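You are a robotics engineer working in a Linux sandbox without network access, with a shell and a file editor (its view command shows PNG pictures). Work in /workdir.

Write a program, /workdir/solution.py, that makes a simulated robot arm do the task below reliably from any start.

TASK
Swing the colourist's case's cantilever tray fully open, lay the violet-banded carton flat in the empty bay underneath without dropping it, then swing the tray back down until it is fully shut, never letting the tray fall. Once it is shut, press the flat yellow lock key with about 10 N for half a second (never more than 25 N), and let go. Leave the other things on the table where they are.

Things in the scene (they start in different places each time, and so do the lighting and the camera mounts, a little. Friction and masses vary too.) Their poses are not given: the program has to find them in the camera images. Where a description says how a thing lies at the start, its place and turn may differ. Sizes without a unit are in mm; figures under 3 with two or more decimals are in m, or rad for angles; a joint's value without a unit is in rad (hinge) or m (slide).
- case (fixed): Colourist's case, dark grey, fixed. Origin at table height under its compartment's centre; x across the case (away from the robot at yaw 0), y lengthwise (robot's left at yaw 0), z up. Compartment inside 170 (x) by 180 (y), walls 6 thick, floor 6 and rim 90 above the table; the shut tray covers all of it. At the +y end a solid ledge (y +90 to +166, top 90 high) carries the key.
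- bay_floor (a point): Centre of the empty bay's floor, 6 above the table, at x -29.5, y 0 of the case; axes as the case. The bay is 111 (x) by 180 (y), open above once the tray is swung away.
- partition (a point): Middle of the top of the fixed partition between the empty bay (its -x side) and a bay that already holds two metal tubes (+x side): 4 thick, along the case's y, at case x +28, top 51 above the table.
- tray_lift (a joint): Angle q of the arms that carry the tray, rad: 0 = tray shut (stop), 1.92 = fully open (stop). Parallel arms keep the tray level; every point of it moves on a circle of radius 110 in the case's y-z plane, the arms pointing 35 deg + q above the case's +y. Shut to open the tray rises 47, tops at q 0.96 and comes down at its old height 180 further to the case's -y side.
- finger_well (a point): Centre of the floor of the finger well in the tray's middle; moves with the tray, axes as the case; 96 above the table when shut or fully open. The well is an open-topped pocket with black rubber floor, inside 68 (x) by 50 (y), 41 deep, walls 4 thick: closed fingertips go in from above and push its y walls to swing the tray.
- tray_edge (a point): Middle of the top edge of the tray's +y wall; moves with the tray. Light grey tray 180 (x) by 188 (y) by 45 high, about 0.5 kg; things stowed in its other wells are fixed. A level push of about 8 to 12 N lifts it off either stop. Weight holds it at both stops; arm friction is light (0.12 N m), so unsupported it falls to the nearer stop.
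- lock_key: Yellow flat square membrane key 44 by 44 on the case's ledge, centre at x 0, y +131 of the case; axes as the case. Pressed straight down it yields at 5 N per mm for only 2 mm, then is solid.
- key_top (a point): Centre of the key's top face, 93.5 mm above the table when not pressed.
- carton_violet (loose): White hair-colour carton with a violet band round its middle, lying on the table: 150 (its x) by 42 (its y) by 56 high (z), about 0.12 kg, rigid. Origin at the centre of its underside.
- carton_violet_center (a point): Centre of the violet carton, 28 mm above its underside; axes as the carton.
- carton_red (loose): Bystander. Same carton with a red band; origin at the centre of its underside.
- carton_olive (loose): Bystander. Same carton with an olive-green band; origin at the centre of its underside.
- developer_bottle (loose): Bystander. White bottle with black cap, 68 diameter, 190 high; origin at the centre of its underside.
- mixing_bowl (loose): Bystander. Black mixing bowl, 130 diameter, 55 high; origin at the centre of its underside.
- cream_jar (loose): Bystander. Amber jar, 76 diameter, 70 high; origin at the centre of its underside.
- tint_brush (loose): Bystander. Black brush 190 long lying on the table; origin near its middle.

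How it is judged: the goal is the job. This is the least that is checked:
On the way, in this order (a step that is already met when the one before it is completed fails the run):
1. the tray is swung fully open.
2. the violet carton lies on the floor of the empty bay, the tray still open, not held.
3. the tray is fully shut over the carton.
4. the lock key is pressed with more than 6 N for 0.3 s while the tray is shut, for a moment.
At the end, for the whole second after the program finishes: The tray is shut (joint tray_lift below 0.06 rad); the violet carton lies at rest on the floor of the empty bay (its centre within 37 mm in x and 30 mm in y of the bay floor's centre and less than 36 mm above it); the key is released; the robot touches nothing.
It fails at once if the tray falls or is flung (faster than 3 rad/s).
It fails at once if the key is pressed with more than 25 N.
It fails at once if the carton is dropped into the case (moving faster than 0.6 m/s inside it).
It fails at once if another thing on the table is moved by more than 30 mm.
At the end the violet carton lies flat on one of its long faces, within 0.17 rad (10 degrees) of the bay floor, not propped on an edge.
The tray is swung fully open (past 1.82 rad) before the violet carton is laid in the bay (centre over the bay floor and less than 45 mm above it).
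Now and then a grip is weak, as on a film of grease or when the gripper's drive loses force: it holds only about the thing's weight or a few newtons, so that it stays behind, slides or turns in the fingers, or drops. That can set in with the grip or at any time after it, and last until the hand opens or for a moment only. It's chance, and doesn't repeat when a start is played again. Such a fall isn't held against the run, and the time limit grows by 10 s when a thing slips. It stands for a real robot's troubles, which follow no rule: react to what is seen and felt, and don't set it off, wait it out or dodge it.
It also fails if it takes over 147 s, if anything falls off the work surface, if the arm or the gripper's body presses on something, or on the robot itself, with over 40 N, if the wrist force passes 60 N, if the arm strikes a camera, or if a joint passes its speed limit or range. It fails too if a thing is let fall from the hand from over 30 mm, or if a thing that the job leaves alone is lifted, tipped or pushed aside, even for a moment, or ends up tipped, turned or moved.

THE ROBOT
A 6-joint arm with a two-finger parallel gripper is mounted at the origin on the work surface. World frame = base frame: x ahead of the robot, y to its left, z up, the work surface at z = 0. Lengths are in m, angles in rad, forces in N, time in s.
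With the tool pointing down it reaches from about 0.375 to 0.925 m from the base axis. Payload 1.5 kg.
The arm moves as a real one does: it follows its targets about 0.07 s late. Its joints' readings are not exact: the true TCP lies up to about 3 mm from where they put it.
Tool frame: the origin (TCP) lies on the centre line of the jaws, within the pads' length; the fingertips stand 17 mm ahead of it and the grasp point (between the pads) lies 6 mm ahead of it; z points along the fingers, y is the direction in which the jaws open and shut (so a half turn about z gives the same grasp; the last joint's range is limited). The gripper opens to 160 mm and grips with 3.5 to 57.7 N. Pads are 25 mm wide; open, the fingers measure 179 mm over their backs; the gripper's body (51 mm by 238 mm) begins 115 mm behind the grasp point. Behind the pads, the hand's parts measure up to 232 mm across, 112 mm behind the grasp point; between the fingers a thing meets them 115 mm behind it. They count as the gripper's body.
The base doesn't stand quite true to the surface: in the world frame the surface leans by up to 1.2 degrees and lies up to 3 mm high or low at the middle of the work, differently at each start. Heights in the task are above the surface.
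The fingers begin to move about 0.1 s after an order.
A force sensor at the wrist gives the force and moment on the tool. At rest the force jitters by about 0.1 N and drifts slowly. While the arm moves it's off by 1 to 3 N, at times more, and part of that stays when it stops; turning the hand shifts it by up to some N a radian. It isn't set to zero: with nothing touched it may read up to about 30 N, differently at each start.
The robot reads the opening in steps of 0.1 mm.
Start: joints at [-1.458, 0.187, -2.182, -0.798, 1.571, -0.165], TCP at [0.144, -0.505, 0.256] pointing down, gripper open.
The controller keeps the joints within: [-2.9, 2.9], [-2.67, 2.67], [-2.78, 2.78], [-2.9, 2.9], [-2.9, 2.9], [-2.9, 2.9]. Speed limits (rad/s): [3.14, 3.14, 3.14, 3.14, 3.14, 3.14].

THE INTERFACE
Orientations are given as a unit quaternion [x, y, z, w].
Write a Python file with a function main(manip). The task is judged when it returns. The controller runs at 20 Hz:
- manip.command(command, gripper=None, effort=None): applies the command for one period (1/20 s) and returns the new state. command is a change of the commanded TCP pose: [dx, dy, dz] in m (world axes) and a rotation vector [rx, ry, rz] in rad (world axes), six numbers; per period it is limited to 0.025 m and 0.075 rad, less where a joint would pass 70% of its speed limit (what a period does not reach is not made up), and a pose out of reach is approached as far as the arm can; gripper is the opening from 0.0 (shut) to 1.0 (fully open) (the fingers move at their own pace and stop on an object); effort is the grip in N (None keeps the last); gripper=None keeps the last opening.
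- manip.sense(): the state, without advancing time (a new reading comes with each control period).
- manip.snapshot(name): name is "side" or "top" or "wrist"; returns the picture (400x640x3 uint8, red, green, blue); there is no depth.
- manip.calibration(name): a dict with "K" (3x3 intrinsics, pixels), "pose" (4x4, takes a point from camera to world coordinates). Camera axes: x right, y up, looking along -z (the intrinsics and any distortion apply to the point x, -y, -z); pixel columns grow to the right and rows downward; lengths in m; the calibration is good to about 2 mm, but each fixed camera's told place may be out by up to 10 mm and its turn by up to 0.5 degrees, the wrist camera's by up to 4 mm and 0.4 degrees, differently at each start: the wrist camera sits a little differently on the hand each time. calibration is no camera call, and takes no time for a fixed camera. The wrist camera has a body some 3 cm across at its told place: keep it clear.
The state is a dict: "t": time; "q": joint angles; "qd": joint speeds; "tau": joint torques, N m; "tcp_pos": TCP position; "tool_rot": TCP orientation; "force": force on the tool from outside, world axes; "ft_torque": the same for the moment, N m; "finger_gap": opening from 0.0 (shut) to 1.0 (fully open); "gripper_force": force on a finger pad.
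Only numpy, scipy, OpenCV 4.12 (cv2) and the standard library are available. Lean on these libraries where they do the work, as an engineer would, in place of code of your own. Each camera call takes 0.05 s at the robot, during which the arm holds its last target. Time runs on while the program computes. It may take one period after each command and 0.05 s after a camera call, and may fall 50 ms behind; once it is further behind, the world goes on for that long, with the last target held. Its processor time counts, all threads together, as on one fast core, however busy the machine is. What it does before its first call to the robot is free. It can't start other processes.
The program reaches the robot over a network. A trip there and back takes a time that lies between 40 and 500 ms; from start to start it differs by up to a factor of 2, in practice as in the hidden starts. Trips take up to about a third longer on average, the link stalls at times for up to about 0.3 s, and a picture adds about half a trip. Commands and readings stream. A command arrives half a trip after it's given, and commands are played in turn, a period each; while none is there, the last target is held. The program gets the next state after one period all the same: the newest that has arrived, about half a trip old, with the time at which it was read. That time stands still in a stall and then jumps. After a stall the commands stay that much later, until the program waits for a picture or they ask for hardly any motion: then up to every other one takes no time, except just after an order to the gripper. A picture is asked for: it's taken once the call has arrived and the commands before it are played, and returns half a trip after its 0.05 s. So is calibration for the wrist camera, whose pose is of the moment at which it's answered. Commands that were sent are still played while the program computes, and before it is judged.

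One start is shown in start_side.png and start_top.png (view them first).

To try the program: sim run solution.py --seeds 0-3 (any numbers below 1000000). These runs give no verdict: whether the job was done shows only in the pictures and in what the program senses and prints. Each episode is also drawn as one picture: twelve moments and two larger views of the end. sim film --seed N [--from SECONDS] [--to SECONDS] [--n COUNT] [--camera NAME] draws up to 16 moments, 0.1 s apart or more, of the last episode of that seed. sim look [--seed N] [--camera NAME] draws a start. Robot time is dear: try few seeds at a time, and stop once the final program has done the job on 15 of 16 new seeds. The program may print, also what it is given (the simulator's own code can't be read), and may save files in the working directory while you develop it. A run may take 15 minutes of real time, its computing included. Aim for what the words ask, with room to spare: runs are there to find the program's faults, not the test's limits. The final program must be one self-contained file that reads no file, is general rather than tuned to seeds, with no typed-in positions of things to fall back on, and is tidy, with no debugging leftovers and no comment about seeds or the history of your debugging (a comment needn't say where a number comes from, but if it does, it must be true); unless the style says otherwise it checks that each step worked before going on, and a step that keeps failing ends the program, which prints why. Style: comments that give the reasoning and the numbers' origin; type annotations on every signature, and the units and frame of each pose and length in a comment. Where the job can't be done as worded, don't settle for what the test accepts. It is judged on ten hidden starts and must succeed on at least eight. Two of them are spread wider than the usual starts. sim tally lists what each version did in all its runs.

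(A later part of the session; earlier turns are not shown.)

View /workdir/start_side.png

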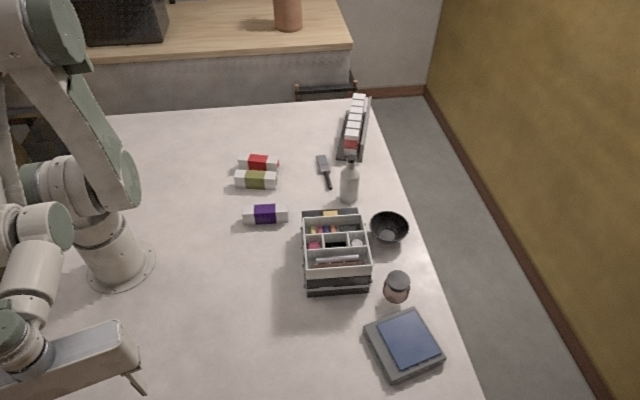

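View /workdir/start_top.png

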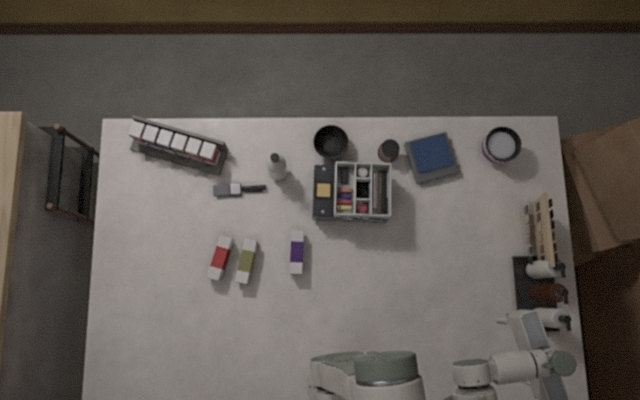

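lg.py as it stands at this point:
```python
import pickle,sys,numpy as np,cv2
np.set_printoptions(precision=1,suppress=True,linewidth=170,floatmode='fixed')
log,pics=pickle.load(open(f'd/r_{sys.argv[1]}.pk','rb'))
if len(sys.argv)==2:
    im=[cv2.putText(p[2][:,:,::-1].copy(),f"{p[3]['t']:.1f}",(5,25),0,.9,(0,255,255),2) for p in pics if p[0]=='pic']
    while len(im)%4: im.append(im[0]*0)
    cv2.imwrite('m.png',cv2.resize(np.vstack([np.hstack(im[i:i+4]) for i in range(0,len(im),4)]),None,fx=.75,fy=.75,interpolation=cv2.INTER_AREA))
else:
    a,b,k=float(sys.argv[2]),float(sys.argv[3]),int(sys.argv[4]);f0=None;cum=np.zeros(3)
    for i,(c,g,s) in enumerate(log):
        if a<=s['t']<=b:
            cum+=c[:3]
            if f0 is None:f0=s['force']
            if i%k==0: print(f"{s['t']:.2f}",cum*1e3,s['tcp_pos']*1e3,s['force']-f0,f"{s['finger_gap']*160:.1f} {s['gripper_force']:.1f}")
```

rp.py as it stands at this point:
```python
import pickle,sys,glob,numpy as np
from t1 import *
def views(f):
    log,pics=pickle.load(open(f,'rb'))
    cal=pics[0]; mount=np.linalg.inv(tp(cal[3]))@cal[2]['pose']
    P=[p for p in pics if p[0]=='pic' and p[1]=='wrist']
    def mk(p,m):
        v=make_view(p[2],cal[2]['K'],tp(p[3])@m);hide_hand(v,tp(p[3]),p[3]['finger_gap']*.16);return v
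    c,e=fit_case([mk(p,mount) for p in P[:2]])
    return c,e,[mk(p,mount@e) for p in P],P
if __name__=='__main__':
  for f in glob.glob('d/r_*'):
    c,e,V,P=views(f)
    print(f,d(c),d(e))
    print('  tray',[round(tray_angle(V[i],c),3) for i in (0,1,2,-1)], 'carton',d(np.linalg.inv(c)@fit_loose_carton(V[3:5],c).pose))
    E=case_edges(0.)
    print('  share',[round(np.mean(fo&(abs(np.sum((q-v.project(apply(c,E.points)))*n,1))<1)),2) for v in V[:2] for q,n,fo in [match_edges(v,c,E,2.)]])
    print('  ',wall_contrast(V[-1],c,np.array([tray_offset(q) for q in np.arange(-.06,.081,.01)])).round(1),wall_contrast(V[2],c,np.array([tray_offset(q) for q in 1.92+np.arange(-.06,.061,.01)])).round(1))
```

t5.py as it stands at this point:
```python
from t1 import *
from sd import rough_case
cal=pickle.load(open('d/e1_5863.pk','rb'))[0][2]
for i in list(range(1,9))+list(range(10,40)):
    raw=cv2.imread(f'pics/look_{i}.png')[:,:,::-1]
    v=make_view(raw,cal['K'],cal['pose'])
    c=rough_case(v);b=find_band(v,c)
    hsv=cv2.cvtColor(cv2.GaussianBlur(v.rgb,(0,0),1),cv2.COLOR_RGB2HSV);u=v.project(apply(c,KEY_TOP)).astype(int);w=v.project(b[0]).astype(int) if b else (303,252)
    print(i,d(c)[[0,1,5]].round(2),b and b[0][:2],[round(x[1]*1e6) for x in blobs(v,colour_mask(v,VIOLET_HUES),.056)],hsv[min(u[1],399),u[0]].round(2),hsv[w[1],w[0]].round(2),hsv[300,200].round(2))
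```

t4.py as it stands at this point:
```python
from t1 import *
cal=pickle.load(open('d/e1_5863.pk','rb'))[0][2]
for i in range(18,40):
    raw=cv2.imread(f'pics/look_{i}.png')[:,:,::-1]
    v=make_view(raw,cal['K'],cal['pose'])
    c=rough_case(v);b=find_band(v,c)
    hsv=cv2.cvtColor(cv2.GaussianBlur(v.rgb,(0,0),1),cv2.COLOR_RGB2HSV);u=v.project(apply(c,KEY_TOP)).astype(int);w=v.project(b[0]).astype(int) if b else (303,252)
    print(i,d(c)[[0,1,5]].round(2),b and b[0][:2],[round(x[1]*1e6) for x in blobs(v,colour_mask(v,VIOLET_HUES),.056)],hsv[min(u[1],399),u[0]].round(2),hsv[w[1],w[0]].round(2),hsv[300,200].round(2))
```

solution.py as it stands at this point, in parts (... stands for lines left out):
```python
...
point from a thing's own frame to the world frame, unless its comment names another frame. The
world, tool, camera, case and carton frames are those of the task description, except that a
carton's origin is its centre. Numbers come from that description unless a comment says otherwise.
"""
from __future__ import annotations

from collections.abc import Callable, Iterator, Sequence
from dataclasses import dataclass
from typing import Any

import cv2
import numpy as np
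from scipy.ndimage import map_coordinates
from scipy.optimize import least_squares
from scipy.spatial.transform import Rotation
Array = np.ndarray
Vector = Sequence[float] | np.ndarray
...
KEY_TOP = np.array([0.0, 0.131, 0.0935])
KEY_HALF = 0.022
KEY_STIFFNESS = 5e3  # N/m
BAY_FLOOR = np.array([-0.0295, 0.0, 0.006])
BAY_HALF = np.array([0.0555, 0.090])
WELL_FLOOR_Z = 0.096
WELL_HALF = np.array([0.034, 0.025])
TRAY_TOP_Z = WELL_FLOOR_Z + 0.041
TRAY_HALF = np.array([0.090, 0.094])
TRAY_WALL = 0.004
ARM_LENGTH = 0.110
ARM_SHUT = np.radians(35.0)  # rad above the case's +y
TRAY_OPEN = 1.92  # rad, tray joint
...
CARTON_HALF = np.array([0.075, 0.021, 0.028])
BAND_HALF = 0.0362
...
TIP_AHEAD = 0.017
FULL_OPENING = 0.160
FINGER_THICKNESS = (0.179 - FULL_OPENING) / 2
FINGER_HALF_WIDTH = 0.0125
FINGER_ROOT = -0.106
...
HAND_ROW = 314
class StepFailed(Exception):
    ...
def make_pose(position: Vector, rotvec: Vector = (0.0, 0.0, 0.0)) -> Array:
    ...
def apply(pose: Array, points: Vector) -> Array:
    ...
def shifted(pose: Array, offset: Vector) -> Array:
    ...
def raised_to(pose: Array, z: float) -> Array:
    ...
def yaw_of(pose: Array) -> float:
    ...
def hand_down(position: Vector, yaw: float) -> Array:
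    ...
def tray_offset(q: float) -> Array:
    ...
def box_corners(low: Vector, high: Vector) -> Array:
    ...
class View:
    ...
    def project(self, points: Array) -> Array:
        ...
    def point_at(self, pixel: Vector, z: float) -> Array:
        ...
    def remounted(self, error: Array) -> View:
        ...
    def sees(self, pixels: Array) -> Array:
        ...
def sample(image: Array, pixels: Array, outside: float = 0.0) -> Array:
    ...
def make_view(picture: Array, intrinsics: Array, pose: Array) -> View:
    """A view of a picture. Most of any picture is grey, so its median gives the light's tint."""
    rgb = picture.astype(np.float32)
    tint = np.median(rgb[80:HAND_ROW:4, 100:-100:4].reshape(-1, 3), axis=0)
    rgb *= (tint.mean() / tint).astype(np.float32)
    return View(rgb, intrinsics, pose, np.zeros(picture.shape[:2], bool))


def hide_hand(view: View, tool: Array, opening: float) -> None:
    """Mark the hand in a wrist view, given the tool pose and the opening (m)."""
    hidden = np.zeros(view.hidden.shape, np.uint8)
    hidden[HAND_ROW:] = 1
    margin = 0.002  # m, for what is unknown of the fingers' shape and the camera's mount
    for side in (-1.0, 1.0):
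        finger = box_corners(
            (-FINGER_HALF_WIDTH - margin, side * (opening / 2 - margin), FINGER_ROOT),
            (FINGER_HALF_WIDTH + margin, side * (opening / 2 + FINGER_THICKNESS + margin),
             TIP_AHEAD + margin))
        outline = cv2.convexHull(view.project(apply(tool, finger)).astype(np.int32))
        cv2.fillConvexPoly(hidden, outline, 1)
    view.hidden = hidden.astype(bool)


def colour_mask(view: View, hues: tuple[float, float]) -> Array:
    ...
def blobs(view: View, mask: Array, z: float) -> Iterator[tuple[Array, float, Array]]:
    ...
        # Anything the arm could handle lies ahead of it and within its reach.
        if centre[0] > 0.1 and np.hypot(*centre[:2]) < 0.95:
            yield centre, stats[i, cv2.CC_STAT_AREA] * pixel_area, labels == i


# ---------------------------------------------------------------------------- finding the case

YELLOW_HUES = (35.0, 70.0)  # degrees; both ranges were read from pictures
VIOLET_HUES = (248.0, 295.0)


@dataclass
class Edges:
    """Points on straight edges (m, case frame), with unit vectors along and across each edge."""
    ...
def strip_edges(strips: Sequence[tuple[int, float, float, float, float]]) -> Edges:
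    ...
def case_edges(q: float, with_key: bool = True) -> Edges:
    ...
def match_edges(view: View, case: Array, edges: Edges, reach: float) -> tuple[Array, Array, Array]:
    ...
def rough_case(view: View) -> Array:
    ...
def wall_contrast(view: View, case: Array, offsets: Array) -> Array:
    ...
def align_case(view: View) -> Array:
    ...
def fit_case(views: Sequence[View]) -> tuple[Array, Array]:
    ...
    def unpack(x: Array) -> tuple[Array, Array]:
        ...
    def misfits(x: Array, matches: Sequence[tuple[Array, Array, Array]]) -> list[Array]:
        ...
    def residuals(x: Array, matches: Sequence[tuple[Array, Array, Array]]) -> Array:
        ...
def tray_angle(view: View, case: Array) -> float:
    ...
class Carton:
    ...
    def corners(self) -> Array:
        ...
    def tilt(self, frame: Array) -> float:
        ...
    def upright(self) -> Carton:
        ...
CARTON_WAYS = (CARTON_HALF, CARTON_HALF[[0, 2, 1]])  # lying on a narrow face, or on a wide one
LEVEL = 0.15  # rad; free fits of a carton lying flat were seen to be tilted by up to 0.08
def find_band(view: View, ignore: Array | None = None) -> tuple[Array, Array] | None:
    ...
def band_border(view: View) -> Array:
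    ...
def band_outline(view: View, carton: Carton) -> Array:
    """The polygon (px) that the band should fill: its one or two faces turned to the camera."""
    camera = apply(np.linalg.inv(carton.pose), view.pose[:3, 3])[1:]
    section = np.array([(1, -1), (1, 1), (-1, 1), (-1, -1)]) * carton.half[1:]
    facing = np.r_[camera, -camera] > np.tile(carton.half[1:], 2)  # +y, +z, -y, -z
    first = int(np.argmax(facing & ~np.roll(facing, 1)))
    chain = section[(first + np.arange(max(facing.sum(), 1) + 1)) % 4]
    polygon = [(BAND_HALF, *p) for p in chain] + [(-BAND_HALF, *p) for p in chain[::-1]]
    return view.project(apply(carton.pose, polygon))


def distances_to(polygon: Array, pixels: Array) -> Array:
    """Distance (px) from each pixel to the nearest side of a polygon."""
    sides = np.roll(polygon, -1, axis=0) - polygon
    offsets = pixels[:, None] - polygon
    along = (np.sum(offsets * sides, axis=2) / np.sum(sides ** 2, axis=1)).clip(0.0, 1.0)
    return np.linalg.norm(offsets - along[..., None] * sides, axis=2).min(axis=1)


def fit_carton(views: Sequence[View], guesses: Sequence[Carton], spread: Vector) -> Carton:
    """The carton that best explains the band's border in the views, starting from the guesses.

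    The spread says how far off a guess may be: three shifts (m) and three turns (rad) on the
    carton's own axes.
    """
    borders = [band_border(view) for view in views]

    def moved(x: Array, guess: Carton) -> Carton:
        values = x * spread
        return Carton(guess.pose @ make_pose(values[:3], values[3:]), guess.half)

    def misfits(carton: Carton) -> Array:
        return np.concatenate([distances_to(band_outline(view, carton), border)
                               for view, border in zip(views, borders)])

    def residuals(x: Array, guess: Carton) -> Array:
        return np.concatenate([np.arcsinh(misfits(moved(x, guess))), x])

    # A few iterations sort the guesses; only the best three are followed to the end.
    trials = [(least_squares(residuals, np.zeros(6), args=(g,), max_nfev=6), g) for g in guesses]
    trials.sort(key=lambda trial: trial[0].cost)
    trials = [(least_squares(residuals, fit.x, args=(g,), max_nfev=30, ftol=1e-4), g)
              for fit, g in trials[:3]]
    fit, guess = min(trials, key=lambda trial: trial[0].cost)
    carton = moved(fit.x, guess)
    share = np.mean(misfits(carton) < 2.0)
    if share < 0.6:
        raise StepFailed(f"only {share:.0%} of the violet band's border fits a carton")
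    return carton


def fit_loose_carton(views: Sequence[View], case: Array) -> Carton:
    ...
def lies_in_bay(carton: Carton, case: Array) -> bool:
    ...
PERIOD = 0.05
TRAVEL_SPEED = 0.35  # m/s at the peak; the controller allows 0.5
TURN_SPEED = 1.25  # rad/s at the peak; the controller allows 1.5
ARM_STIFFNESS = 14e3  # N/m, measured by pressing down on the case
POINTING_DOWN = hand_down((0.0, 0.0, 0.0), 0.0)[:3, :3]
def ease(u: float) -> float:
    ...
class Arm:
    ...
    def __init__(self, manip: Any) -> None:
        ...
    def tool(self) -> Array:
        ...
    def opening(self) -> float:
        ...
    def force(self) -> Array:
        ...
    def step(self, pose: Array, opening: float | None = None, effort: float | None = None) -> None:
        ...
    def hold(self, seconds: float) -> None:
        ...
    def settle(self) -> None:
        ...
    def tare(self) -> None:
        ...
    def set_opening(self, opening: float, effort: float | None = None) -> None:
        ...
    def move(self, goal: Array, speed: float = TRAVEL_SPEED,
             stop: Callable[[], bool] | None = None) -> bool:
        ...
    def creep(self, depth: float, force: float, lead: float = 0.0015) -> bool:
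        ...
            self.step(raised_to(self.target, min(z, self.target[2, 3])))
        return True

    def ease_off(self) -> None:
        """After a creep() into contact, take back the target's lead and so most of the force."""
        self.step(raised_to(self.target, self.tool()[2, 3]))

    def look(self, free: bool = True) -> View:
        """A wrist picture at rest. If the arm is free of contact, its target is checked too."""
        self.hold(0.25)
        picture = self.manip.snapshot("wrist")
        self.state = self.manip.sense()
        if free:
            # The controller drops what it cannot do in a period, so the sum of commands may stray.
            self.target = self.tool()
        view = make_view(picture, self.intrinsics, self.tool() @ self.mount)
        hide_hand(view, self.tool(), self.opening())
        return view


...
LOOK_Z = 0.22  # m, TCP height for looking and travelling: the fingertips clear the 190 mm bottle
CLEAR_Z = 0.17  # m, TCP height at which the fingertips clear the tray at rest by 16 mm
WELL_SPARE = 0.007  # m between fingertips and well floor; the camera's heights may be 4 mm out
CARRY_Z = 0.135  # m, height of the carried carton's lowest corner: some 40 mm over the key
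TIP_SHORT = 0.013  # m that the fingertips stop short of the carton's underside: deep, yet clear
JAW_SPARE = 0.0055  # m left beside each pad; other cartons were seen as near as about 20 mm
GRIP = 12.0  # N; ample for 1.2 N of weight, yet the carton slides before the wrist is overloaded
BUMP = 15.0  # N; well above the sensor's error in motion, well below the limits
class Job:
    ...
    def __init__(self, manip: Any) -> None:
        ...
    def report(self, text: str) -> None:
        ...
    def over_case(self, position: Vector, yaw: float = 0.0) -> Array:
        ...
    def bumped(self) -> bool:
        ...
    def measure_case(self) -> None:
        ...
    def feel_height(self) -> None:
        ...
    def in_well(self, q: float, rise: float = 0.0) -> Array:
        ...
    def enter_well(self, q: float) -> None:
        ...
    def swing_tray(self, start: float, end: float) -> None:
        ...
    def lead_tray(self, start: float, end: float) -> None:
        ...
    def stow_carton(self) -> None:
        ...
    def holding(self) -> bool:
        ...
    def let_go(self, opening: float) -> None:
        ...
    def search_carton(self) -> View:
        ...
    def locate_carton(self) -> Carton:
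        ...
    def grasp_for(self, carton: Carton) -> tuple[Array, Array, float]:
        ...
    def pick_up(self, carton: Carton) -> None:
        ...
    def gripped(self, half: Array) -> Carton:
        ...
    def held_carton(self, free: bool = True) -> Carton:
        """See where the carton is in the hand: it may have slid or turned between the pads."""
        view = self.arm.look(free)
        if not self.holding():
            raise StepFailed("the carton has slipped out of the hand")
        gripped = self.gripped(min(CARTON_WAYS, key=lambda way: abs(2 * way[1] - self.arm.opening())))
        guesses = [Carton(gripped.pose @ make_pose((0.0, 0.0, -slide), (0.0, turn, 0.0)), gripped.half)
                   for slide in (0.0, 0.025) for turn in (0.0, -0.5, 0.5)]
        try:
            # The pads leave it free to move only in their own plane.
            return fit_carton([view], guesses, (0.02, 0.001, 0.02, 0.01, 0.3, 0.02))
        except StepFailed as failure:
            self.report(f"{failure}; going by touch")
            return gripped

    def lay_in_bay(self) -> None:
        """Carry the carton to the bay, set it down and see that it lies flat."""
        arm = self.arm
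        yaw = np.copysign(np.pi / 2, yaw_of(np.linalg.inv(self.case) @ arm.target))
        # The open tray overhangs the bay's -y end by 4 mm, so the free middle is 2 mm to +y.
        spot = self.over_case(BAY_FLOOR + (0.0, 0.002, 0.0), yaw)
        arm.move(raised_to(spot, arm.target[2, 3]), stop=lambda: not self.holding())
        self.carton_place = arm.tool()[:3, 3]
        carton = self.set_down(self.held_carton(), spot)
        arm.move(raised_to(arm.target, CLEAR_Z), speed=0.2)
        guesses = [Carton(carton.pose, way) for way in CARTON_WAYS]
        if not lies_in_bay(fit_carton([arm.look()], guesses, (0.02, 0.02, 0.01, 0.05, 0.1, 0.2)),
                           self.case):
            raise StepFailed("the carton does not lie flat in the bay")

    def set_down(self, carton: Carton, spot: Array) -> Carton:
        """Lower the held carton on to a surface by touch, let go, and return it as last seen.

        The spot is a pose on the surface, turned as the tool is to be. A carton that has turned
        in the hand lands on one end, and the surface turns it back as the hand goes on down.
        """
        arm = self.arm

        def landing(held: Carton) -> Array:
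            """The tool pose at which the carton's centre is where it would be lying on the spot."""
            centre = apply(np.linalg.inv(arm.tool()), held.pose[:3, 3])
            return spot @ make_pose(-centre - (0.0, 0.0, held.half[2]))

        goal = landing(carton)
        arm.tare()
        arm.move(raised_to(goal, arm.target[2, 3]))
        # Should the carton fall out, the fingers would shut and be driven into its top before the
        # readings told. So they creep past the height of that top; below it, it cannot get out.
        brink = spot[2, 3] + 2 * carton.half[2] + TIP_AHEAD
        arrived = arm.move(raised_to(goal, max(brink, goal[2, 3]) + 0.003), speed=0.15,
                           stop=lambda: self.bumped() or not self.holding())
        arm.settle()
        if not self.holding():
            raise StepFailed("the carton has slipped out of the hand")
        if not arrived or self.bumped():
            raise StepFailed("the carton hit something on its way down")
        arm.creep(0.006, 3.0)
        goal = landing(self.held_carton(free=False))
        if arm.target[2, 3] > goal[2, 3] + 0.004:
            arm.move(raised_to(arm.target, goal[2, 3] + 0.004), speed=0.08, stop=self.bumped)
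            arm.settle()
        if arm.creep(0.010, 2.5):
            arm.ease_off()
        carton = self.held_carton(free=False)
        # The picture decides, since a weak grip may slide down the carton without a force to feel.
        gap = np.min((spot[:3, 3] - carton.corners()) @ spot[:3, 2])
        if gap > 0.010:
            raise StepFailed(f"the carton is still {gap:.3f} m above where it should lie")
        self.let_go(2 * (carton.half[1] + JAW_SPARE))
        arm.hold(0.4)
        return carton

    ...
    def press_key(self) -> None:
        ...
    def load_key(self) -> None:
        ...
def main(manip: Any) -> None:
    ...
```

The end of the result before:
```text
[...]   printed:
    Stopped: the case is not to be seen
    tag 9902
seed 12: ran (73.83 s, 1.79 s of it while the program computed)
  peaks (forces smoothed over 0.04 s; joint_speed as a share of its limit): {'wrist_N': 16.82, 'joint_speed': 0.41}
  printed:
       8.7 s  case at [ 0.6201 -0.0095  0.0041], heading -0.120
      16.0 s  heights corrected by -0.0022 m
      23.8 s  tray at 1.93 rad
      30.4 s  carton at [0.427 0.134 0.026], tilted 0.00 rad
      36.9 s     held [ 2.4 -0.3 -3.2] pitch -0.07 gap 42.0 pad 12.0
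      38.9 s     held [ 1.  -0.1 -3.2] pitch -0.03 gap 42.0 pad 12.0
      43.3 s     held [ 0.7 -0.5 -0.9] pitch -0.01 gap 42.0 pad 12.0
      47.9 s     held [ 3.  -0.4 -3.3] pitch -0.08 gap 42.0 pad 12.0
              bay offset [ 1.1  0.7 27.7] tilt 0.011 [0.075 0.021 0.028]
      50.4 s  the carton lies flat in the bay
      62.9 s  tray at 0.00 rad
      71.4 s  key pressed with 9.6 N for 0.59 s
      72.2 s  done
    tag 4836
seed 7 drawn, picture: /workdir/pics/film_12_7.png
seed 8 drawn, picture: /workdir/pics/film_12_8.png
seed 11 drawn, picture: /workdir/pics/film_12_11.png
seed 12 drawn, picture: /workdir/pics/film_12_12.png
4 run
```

```bash
cd /workdir; python3 lg.py 9902; cp m.png m1.png; python3 lg.py 345
```

View /workdir/m1.png

View /workdir/m.png

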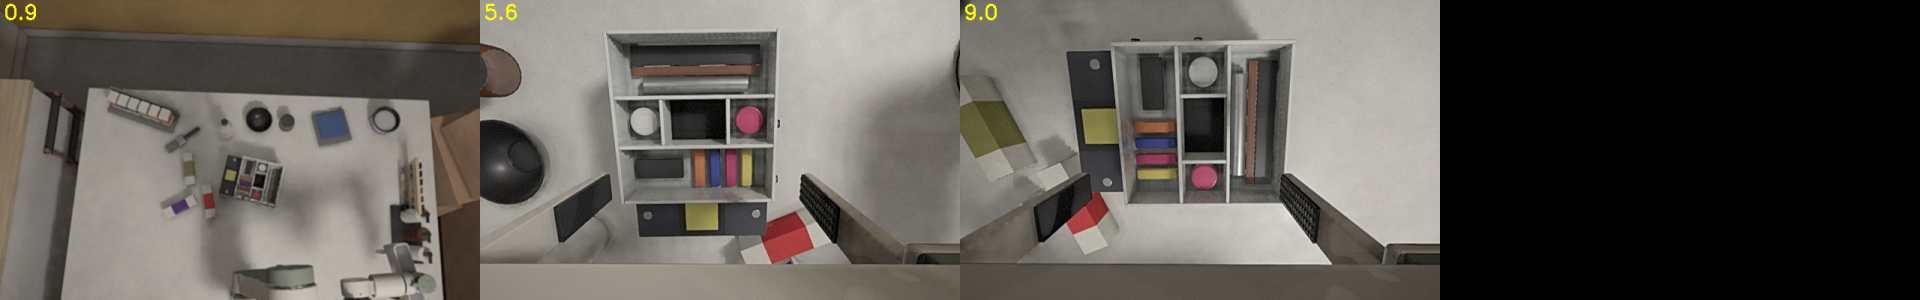

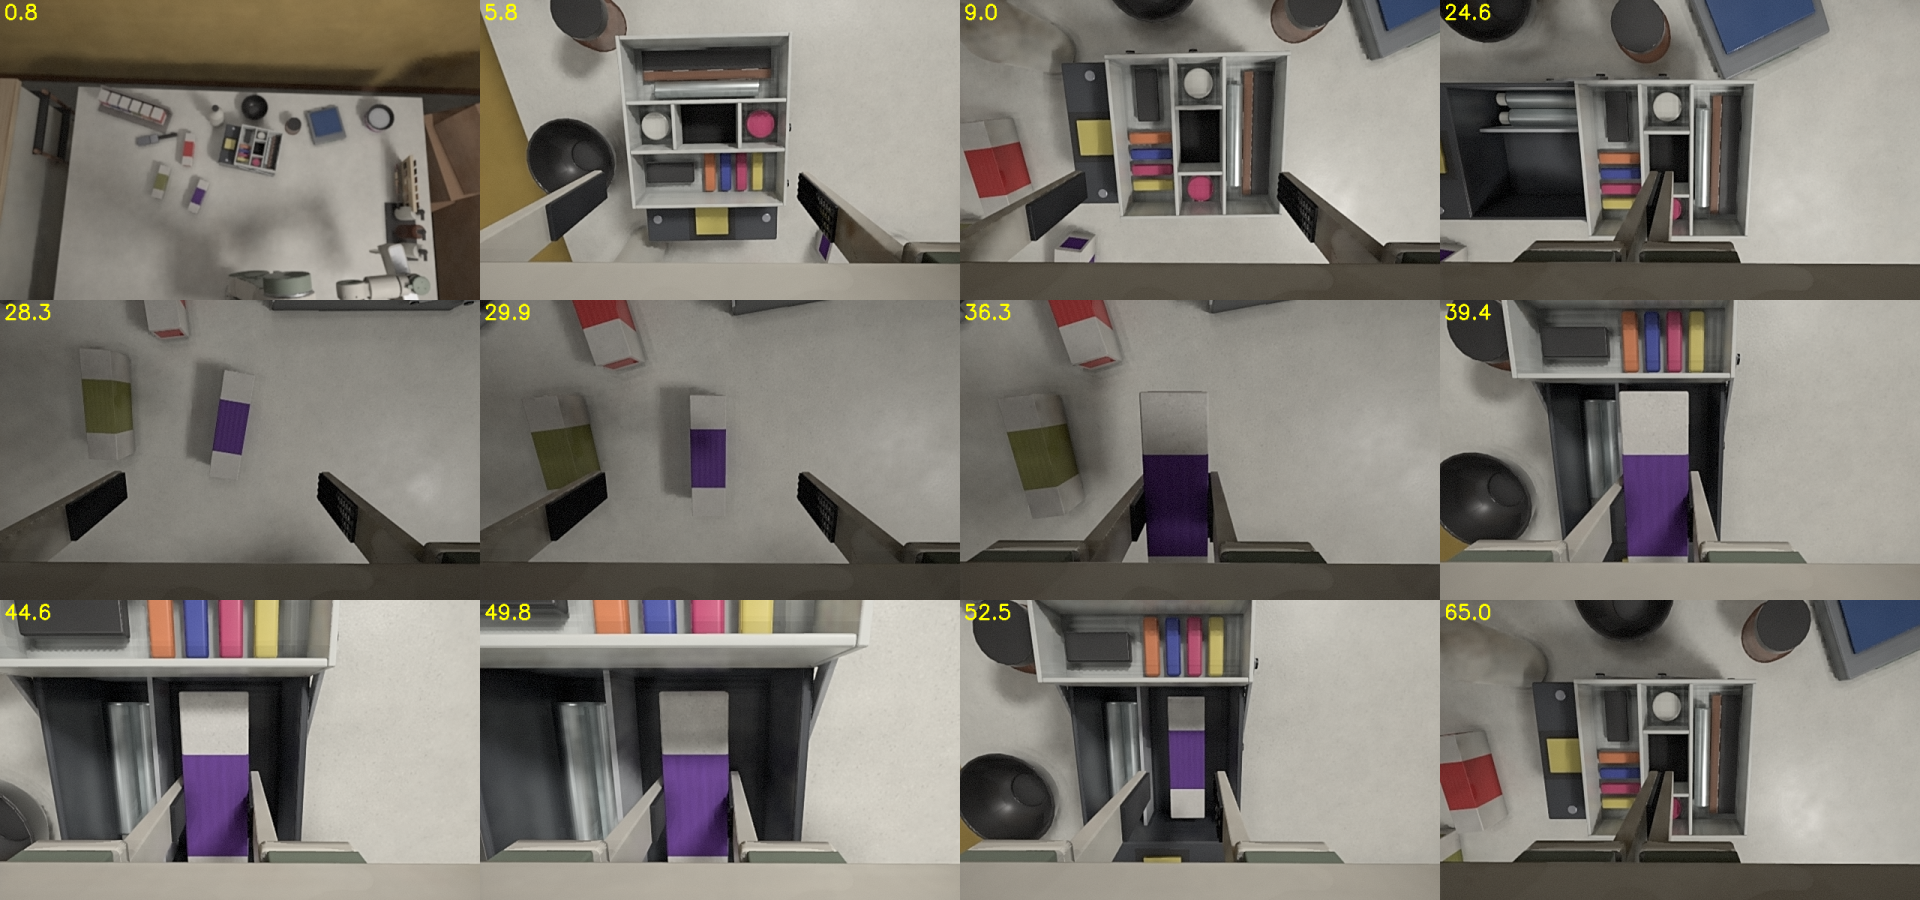

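```bash
cd /workdir; python3 - <<'E'
exec(open('ed.py').read())
rep("YELLOW_HUES = (35.0, 70.0)","YELLOW_HUES = (28.0, 90.0)")
rep('''def hide_hand(view: View, tool: Array, opening: float) -> None:
    """Mark the hand in a wrist view, given the tool pose and the opening (m)."""
    hidden = np.zeros(view.hidden.shape, np.uint8)
    hidden[HAND_ROW:] = 1
''','''def hide_fingers(view: View, tool: Array, opening: float) -> None:
    """Mark the fingers in a wrist view, given the tool pose and the opening (m)."""
    hidden = view.hidden.astype(np.uint8)
''')
rep('''    def look(self, free: bool = True) -> View:
        """A wrist picture at rest. If the arm is free of contact, its target is checked too."""
''','''    def look(self, free: bool = True, past_fingers: bool = True) -> View:
        """A wrist picture at rest. If the arm is free of contact, its target is checked too.

        The fingers hide what lies past them, but not what they hold: the camera looks in between.
        """
''')
rep('''        hide_hand(view, self.tool(), self.opening())
''','''        view.hidden[HAND_ROW:] = True
        if past_fingers:
            hide_fingers(view, self.tool(), self.opening())
''')
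rep("self.arm.look(free)","self.arm.look(free, past_fingers=False)")
save()
E
cat >> t1.py <<'E'
def hide_hand(v,t,o):
    v.hidden[solution.HAND_ROW:]=True; hide_fingers(v,t,o)
E
cat > t9.py <<'E'
from rp import *
for f in sorted(glob.glob('d/r_*')):
    c,e,V,P=views(f);o=[]
    for v in V[:2]:
        hsv=cv2.cvtColor(cv2.GaussianBlur(v.rgb,(0,0),1),cv2.COLOR_RGB2HSV);u=v.project(apply(c,KEY_TOP)).astype(int);o+=list(hsv[u[1],u[0],:2])
    print(f,np.array(o).round(2))
    for v,p in zip(V,P):
        if p[3]['gripper_force']>5:
            v.hidden[:]=False;v.hidden[HAND_ROW:]=True
            g=tp(p[3])@hand_down((0,0,.002),0)
            gs=[Carton(g@make_pose((0.0, 0.0, -slide), (0.0, turn, 0.0)), CARTON_HALF) for slide in (0.0, 0.025) for turn in (0.0, -0.5, 0.5)]
            k=fit_carton([v],gs,(0.02, 0.001, 0.02, 0.01, 0.3, 0.02))
            hsv=cv2.cvtColor(cv2.GaussianBlur(v.rgb,(0,0),1),cv2.COLOR_RGB2HSV)
            print('   ',d(np.linalg.inv(g)@k.pose).round(2)[[0,1,2,4]],hsv[250,285].round(2))
E
python3 t9.py; python3 t5.py | awk '{print $2,$3,$4,$5,$6,$7}' | tr '\n' ';'
```

```text
d/r_14606.pk [51.59  0.42 57.3   0.39]
    [-1.03 -0.68 -3.84 -0.  ] [265.76   0.45  56.06]
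    [-0.94 -0.9  -2.25  0.  ] [270.36   0.45  67.78]
    [-0.48 -0.74 -3.08 -0.01] [277.57   0.43  62.18]
    [-0.28 -0.81 -2.58 -0.02] [271.78   0.37  59.24]
d/r_2966.pk [50.25  0.36 54.5   0.32]
    [-5.9  -0.04 -0.61  0.1 ] [266.22   0.54  91.33]
    [-11.81   0.43  22.82   1.15] [266.04   0.53 118.73]
    [-10.34   0.47   6.51   0.31] [267.7    0.39 144.74]
    [-10.87   0.34   9.54   0.36] [271.24   0.45 149.82]
d/r_345.pk [55.55  0.41 58.2   0.37]
    [ 0.99  0.34  1.78 -0.04] [270.22   0.67  47.38]
    [ 3.56  0.07  2.04 -0.11] [265.32   0.55 117.32]
    [ 2.06  0.08  1.94 -0.07] [281.48   0.44 125.08]
    [ 2.69  0.16  1.44 -0.08] [266.17   0.35 127.82]
d/r_3617.pk [50.76  0.41 54.59  0.38]
    [-0.37  0.11  0.75 -0.01] [266.38   0.55  91.74]
    [-2.27 -0.82  4.91  0.07] [267.99   0.57  81.51]
    [-1.9  -0.61  4.08  0.05] [268.69   0.52  87.75]
    [ 0.6  -0.51  3.58 -0.01] [271.83   0.47  94.56]
d/r_475.pk [48.87  0.36 50.27  0.39]
    [ 1.81 -0.62  0.04 -0.06] [267.2    0.56  91.9 ]
    [ 2.72  0.01 -1.75 -0.09] [267.34   0.54 110.42]
    [ 1.09 -0.16 -0.73 -0.05] [269.94   0.49 141.98]
d/r_4836.pk [56.93  0.39 54.55  0.43]
    [ 1.1  -0.47  0.79 -0.02] [266.01   0.51 120.59]
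    [ 1.03 -0.41  0.03 -0.02] [276.31   0.42 134.87]
    [ 1.55 -0.29 -0.09 -0.04] [262.63   0.35 161.83]
    [ 1.68 -0.39  0.36 -0.04] [270.01   0.42 169.48]
d/r_5848.pk [48.46  0.36 45.28  0.4 ]
    [-1.94 -0.42 -0.97  0.01] [266.25   0.56  86.88]
    [-1.67 -0.77  0.74  0.02] [266.88   0.55 115.59]
    [-1.85 -0.8  -1.85  0.01] [266.8    0.36 132.77]
    [-1.25 -0.59 -2.11 -0.01] [273.88   0.47 144.29]
d/r_6786.pk [52.35  0.42 53.49  0.4 ]
    [-0.02 -0.51 -1.58 -0.01] [266.08   0.53  87.07]
    [ 0.92 -0.61 -0.39 -0.03] [267.17   0.59  85.77]
    [-1.29 -0.23 -2.77  0.02] [278.53   0.43  81.91]
    [ 0.92 -0.44 -0.31 -0.03] [269.94   0.47  90.38]
d/r_9902.pk [60.84  0.41 71.03  0.39]
1.3 1 [609.69 -45.58 0.17] [0.5402;1.38 2 [521.31 -65.88 -0.12] [0.5386;1.34 3 [475.74 -85.67 -0.17] [0.4375;1.23 4 [ 522.49 -128.15 -0.28];1.41 5 [517.3 7.99 -0.05] [0.4194;0.99 6 [629.15 9.63 -0.12] [0.5186;1.3 7 [ 481.28 -142.46 -0.21];1.14 8 [632.3 -2.92 -0.26] [0.4373;1.16 10 [552.68 -91.18 -0.23] [0.4619;1.33 11 [488.57 -2.06 -0.26] [0.3932;1.34 12 [614.42 13.01 -0.12] [0.4183;1.03 13 [470.91 -33.47 -0.12] [0.4438;1.22 14 [ 511.02 -158.09 -0.17];0.93 15 [ 574.36 -112.68 -0.24];1.34 16 [554.96 -77.32 -0.16] [0.5118;1.16 17 [540.18 -26.65 -0.17] [0.3867;0.75 18 [ 480.44 -104.82 -0.05];1.1 19 [535.72 -20.81 0.17] [0.4469;1.14 20 [ 562.11 -181.08 -0.03];1.04 21 [603.17 -50.97 -0.07] [0.3575;1.35 22 [503.53 -63.74 0.05] [0.5809;1.21 23 [501.95 -39.2 -0.09] [0.406;1.15 24 [599.65 -14.96 -0.17] [0.4272;0.96 25 [ 547.21 -169.7 -0.05];1.05 26 [591.14 -80.27 0.02] [0.4815;1.16 27 [ 587.95 -171.02 -0.12];1.3 28 [ 399.94 -138.05 -0.24];1.43 29 [ 472.74 -195.8 -0.16];1.21 30 [ 538.81 -145.89 0.02];1.35 31 [ 521.89 -103.24 -0.09];1.41 32 [ 553.73 -142.1 -0.09];1.34 33 [ 559.7 -175.17 -0.26];1.06 34 [468.89 -98.02 0.05] [0.3638;0.9 35 [530.63 -86.81 0.14] [0.3903;1.01 36 [ 395.93 -183.04 -0.09];1.41 37 [502.02 -22.72 0.07] [0.5049;1.13 38 [470.42 -72.01 0. ];1.3 39 [498.82 -54.22 0.02] [0.441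;
```

```bash
cd /workdir; cat > t10.py <<'E'
from rp import *
ims=[]
for f in ('2966','345','3617'):
    c,e,V,P=views(f'd/r_{f}.pk')
    for v,p in zip(V,P):
        if p[3]['gripper_force']>5:
            v.hidden[:]=False;v.hidden[HAND_ROW:]=True
            g=tp(p[3])@hand_down((0,0,.002),0)
            b=band_border(v);o=np.array([215,180])
            im=cv2.resize(v.rgb[o[1]:o[1]+160,o[0]:o[0]+150,::-1].clip(0,255).astype(np.uint8),None,fx=3,fy=3,interpolation=cv2.INTER_NEAREST)
            cv2.polylines(im,[((band_outline(v,Carton(g,CARTON_HALF))-o+.5)*3).astype(np.int32)],True,(0,255,0))
            for q in b: cv2.circle(im,tuple(((q-o+.5)*3).astype(int)),2,(0,0,255),-1)
            ims.append(im)
cv2.imwrite('m.png',np.vstack([np.hstack(ims[i:i+4]) for i in (0,4,8)]))
E
python3 t10.py
```

View /workdir/m.png

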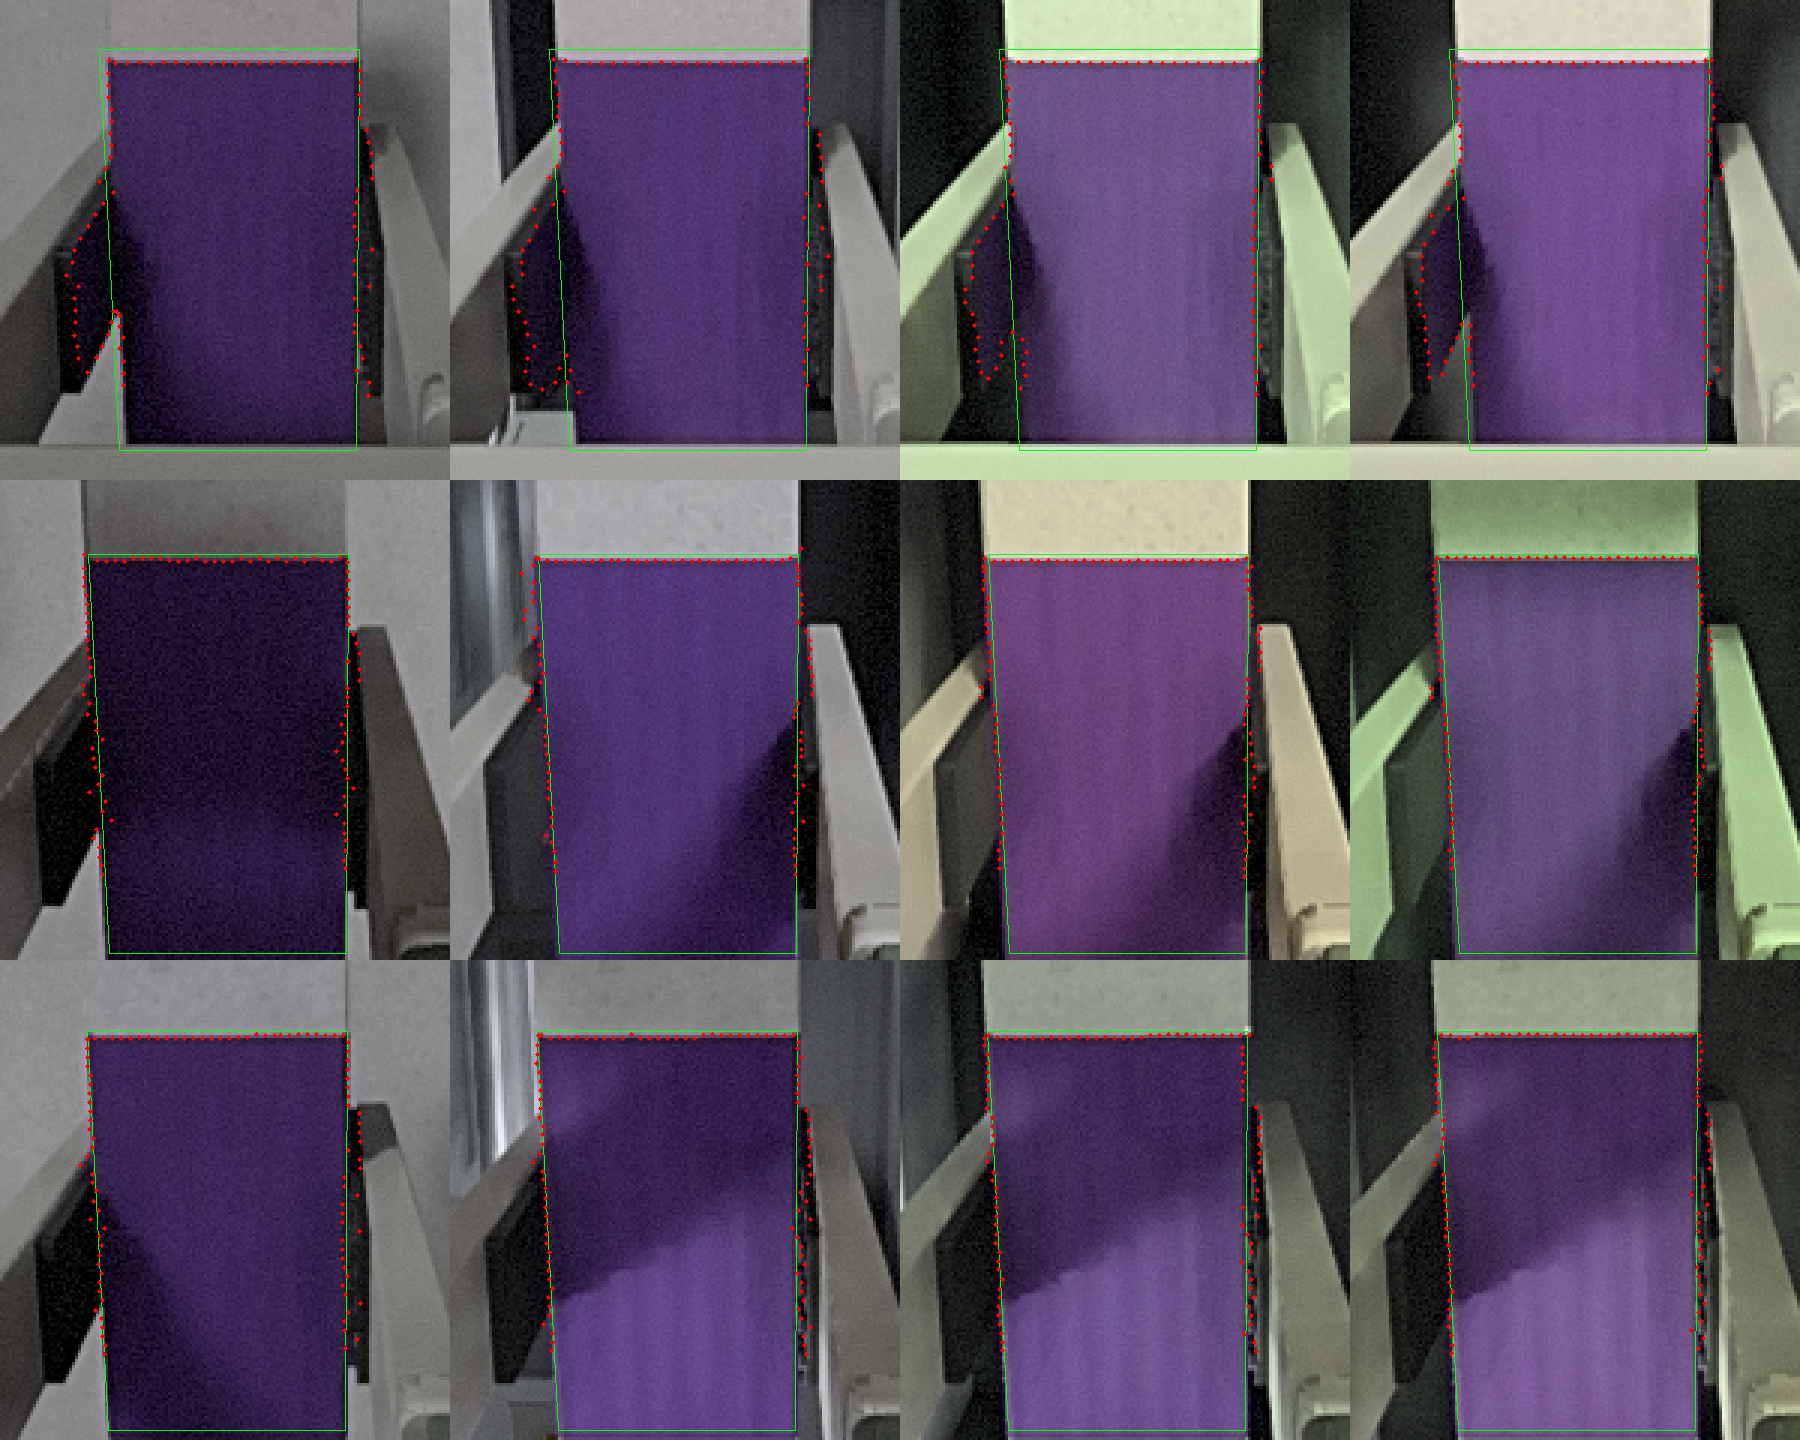

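```bash
cd /workdir; python3 - <<'E'
exec(open('ed.py').read())
span("def hide_fingers(","    margin = 0.002",'''def hide_hand(view: View, tool: Array, opening: float) -> None:
    """Mark the hand in a wrist view, given the tool pose and the opening (m)."""
    hidden = np.zeros(view.hidden.shape, np.uint8)
    hidden[HAND_ROW:] = 1
''')
span("    def look(","        self.hold(0.25)",'''    def look(self, free: bool = True) -> View:
        """A wrist picture at rest. If the arm is free of contact, its target is checked too."""
''')
span("        view.hidden[HAND_ROW:] = True","        return view","        hide_hand(view, self.tool(), self.opening())\n")
rep("self.arm.look(free, past_fingers=False)","self.arm.look(free)")
span('    """A view of a picture.','    return View(rgb','''    """A view of a picture, rid of the light's tint as that shows on the bright, greyish pixels."""
    rgb = picture.astype(np.float32)
    pixels = rgb[80:HAND_ROW:4, 100:-100:4].reshape(-1, 3) + 1.0  # the table and what is on it
    shades = pixels.mean(axis=1, keepdims=True)
    greyish = (shades[:, 0] >= np.median(shades)) & (np.ptp(pixels, axis=1) < 0.35 * shades[:, 0])
    if greyish.any():
        rgb /= np.median((pixels / shades)[greyish], axis=0)
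''')
rep('''def fit_carton(views: Sequence[View], guesses: Sequence[Carton], spread: Vector) -> Carton:''','''def fit_carton(views: Sequence[View], guesses: Sequence[Carton], spread: Vector,
               least_share: float = 0.6) -> Carton:''')
rep("    carton's own axes.\n","    carton's own axes. At least the given share of the border must fit to 2 px.\n")
rep("if share < 0.6:","if share < least_share:")
span("        guesses = [Carton(gripped.pose @","    def lay_in_bay",'''        moved = [Carton(gripped.pose @ make_pose((0.0, 0.0, -slide), (0.0, turn, 0.0)), gripped.half)
                 for slide in (0.0, 0.025) for turn in (0.0, -0.5, 0.5)]
        # Little of the band shows past the fingers, so a free fit is noisy. It is used only when
        # the picture does not agree with an unmoved carton, and only within the pads' plane.
        for guesses, spread, share in (([gripped], (0.0005, 0.0005, 0.0005, 0.002, 0.003, 0.005), 0.85),
                                       (moved, (0.02, 0.001, 0.02, 0.01, 0.3, 0.02), 0.6)):
            with suppress(StepFailed):
                return fit_carton([view], guesses, spread, share)
        self.report("the carton cannot be made out in the hand; going by touch")
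        return gripped

''')
rep("from dataclasses","from contextlib import suppress\nfrom dataclasses")
span("        if arm.creep(0.010, 2.5):","        self.let_go(2 * (carton",'''        felt = arm.creep(0.010, 2.5)
        if felt:
            arm.ease_off()
        carton = self.held_carton(free=False)
        # A weak grip may slide down the carton without a force to feel; then the picture decides.
        gap = np.min((spot[:3, 3] - carton.corners()) @ spot[:3, 2])
        if not felt and gap > 0.010:
            raise StepFailed(f"the carton is still {gap:.3f} m above where it should lie")
''')
save()
E
sed -i '/^def hide_hand/,$d' t1.py
cat > t9.py <<'E'
from rp import *
for f in sorted(glob.glob('d/r_*')):
    c,e,V,P=views(f);o=[]
    for v in V[:2]:
        hsv=cv2.cvtColor(cv2.GaussianBlur(v.rgb,(0,0),1),cv2.COLOR_RGB2HSV);u=v.project(apply(c,KEY_TOP)).astype(int);o+=list(hsv[u[1],u[0],:2])
    print(f,np.array(o).round(2))
    for v,p in zip(V,P):
        if p[3]['gripper_force']>5:
            g=tp(p[3])@hand_down((0,0,.002),0)
            k=fit_carton([v],[Carton(g,CARTON_HALF)],(0.0005, 0.0005, 0.0005, 0.002, 0.003, 0.005),0)
            sh=np.mean(distances_to(band_outline(v,k),band_border(v))<2)
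            o=[]
            for off,rot in (((0,0,.008),0),((0,0,.012),0),((0,0,0),.15),((0,0,0),.25),((0,0,0),-.25),((.008,0,0),0)):
                k2=fit_carton([v],[Carton(g@make_pose(off,(0,rot,0)),CARTON_HALF)],(0.0005, 0.0005, 0.0005, 0.002, 0.003, 0.005),0)
                o.append(np.mean(distances_to(band_outline(v,k2),band_border(v))<2))
            hsv=cv2.cvtColor(cv2.GaussianBlur(v.rgb,(0,0),1),cv2.COLOR_RGB2HSV)
            print('   ',d(np.linalg.inv(g)@k.pose).round(2)[[0,1,2,4]],round(sh,2),np.round(o,2),hsv[250,285].round(2))
E
python3 t9.py; python3 t4.py | cut -c1-150
```

```text
d/r_14606.pk [48.84  0.44 49.13  0.46]
    [-0.67 -1.11 -1.41  0.  ] 1.0 [0.81 0.81 0.92 0.92 0.89 0.98] [265.59   0.45  56.11]
    [-0.62 -0.81 -1.01  0.  ] 1.0 [0.86 0.86 0.98 0.98 0.87 0.98] [270.72   0.45  67.73]
    [-0.49 -1.19 -0.55  0.  ] 0.93 [0.92 0.76 0.93 0.93 0.85 0.95] [268.6    0.49  67.29]
    [-0.51 -1.13 -0.64  0.  ] 1.0 [0.86 0.86 0.98 0.97 0.86 1.  ] [268.24   0.48  65.44]
d/r_2966.pk [45.55  0.4  45.34  0.37]
    [-2.31 -0.78 -0.8  -0.  ] 1.0 [0.91 0.8  0.94 0.89 0.91 0.99] [266.32   0.54  91.15]
    [-2.29 -0.27 -0.57 -0.  ] 0.97 [0.86 0.85 0.97 0.95 0.86 0.96] [266.42   0.53 118.29]
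    [-2.22 -0.55 -0.33 -0.  ] 0.99 [0.86 0.86 0.97 0.96 0.85 0.99] [266.92   0.51 159.24]
    [-2.21 -0.72 -0.41 -0.  ] 0.99 [0.85 0.85 0.93 0.89 0.9  0.99] [267.32   0.5  158.32]
d/r_345.pk [52.3   0.43 52.04  0.42]
    [-0.58  0.33  0.89 -0.  ] 1.0 [1.   0.89 0.95 0.87 1.   1.  ] [270.11   0.66  47.32]
    [-0.68  0.34  1.29 -0.  ] 0.94 [0.98 0.92 0.84 0.83 0.95 0.95] [266.4    0.54 116.42]
    [-0.63  0.19  1.4  -0.  ] 0.98 [0.99 0.88 0.9  0.78 0.99 0.99] [267.01   0.53 141.32]
    [-0.3   0.31  1.   -0.  ] 0.98 [0.98 0.84 0.96 0.84 0.98 0.98] [266.08   0.53 147.4 ]
d/r_3617.pk [49.48  0.43 49.39  0.43]
    [-0.77 -0.21  0.55 -0.  ] 1.0 [0.9  0.89 1.   0.9  1.   1.  ] [266.76   0.55  91.54]
    [-0.74 -0.26  0.61 -0.  ] 1.0 [0.93 0.89 1.   0.85 1.   1.  ] [268.26   0.57  81.54]
    [-0.74  0.06  0.58 -0.  ] 0.98 [0.94 0.88 0.97 0.89 1.   0.99] [267.4    0.57  92.82]
    [-0.31 -0.03  1.31 -0.  ] 0.98 [0.98 0.85 0.89 0.84 0.98 0.98] [266.88   0.55 103.26]
d/r_475.pk [46.3   0.39 46.71  0.43]
    [-0.2  -0.25  0.08 -0.  ] 1.0 [0.89 0.89 1.   0.96 1.   1.  ] [267.75   0.55  91.34]
    [-0.18 -0.31  0.23 -0.  ] 0.98 [0.92 0.84 0.96 0.92 0.97 0.97] [267.97   0.54 109.55]
    [-0.62 -0.36  0.25 -0.  ] 0.99 [0.87 0.87 0.99 0.93 0.99 0.99] [270.07   0.52 145.4 ]
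d/r_4836.pk [51.06  0.43 50.88  0.46]
    [ 0.28 -0.31  0.4  -0.  ] 1.0 [0.93 0.87 1.   0.91 1.   1.  ] [267.42   0.5  119.42]
    [ 0.24 -0.22  0.17  0.  ] 0.98 [0.92 0.83 0.97 0.93 0.98 0.98] [267.33   0.49 146.75]
    [ 0.36 -0.34  0.59 -0.  ] 0.95 [0.94 0.92 0.92 0.85 0.94 0.95] [267.68   0.47 175.64]
    [ 0.33 -0.3   0.54 -0.  ] 0.99 [0.97 0.86 0.98 0.84 0.99 0.99] [268.5    0.46 176.88]
d/r_5848.pk [43.56  0.41 44.03  0.43]
    [-1.28 -0.29 -0.57 -0.  ] 1.0 [0.88 0.88 0.98 0.98 0.88 1.  ] [266.68   0.56  86.57]
    [-1.28 -0.28 -0.6  -0.  ] 0.98 [0.87 0.87 0.98 0.97 0.87 0.98] [267.27   0.55 115.55]
    [-1.29 -0.29 -0.62 -0.  ] 0.99 [0.87 0.87 0.99 0.98 0.87 0.99] [267.08   0.52 150.73]
    [-1.31 -0.26 -0.69 -0.  ] 1.0 [0.89 0.89 1.   1.   0.89 1.  ] [269.84   0.51 150.74]
d/r_6786.pk [49.06  0.47 49.16  0.46]
    [-0.15 -0.6  -0.53  0.  ] 1.0 [0.86 0.86 0.98 0.98 0.88 1.  ] [267.49   0.52  85.55]
    [-0.04 -0.46  0.08 -0.  ] 1.0 [0.87 0.88 1.   0.94 1.   1.  ] [269.74   0.58  83.36]
    [-0.07 -0.36 -0.27  0.  ] 0.99 [0.86 0.85 0.98 0.97 0.98 0.99] [268.96   0.55  93.03]
    [ 0.02 -0.45  0.18 -0.  ] 1.0 [0.87 0.87 0.99 0.98 1.   1.  ] [269.26   0.55  97.1 ]
d/r_9902.pk [56.03  0.44 55.95  0.44]
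18 [ 480.53 -104.77   -0.05] [0.455  0.1407] [3538] [ 53.37   0.32 150.31] [263.49   0.48 109.09] [223.87   0.   167.09]
19 [535.75 -20.91   0.17] [0.4469 0.2557] [106, 3137] [ 44.71   0.33 138.74] [263.74   0.38  90.72] [  7.07   0.01 126.9 ]
20 [ 562.08 -181.07   -0.03] [0.5158 0.2811] [886, 3902] [ 46.27   0.35 163.75] [265.74   0.52  93.04] [ 33.68   0.01 131.49]
21 [603.35 -51.02  -0.07] [0.3574 0.3467] [754, 3244] [ 41.29   0.32 154.02] [264.73   0.32  99.43] [224.4    0.   143.07]
22 [503.45 -63.74   0.05] [0.5809 0.3657] [4247, 140, 175] [ 45.75   0.36 141.81] [265.73   0.49  92.56] [ 34.03   0.   135.21]
23 [501.92 -39.19  -0.09] [0.406 0.286] [352, 3664] [ 47.6    0.34 143.8 ] [265.77   0.51  84.24] [ 19.5    0.01 120.82]
24 [599.81 -15.17  -0.17] [0.4272 0.2555] [427, 146, 3621] [ 49.19   0.33 148.44] [265.68   0.45  94.64] [100.37   0.   144.96]
25 [ 546.73 -169.56   -0.05] [0.3543 0.3605] [3218] [ 44.45   0.33 153.38] [265.17   0.35  96.23] [ 25.66   0.   130.38]
26 [591.12 -79.98   0.02] [0.4815 0.3349] [883, 3153] [ 56.98   0.33 157.42] [265.72   0.39 104.89] [222.16   0.   158.95]
27 [ 588.05 -171.06   -0.12] [0.4263 0.3456] [884, 3657] [ 50.67   0.34 152.8 ] [267.21   0.5   84.91] [ 20.43   0.01 134.65]
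28 [ 400.09 -138.87   -0.24] [0.579 0.138] [3633, 102, 102, 102] [ 39.09   0.37 141.06] [265.46   0.47  95.34] [ 52.19   0.01 121.97]
29 [ 472.67 -195.72   -0.16] [0.5115 0.2306] [3445, 326, 174] [ 50.91   0.37 135.35] [266.83   0.42  89.95] [176.33   0.   141.79]
30 [ 538.63 -146.17    0.02] [0.5722 0.3385] [3060, 273, 391] [ 52.52   0.33 141.37] [266.65   0.4   84.25] [ 33.57   0.   124.64]
31 [ 522.   -103.36   -0.09] [0.341  0.4092] [887, 4041] [ 42.67   0.38 149.58] [267.68   0.48 107.88] [225.7    0.   153.63]
32 [ 553.23 -142.16   -0.09] [0.5961 0.3863] [3867, 418] [ 48.11   0.39 140.96] [266.57   0.4   96.32] [112.29   0.   151.01]
33 [ 561.86 -175.64   -0.24] [0.596  0.3313] [4025, 998] [ 49.15   0.35 153.6 ] [265.77   0.49 103.38] [243.23   0.   158.04]
34 [468.67 -98.1    0.05] [0.3638 0.3569] [706, 3375] [ 44.68   0.32 136.6 ] [266.55   0.32  87.28] [ 52.29   0.   123.87]
35 [530.66 -86.59   0.14] [0.3902 0.3155] [637, 3133] [ 46.92   0.32 112.02] [265.69   0.31 109.07] [202.04   0.   157.01]
36 [ 395.96 -182.98   -0.09] [0.4543 0.3603] [3217, 734] [ 50.98   0.34 139.61] [266.46   0.37  88.59] [353.18   0.   133.81]
37 [501.67 -23.01   0.07] [0.5052 0.2415] [3862, 479] [ 53.53   0.34 149.26] [265.94   0.46  98.17] [214.33   0.   153.54]
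38 [470.48 -71.88   0.  ] [0.5443 0.1799] [3375, 382] [ 52.11   0.32 134.23] [264.48   0.4   86.76] [ 41.43   0.01 125.57]
39 [498.8  -54.12   0.02] [0.4406 0.4698] [105, 3585] [ 43.79   0.36 136.22] [265.57   0.51  81.22] [ 47.9    0.   126.52]
```

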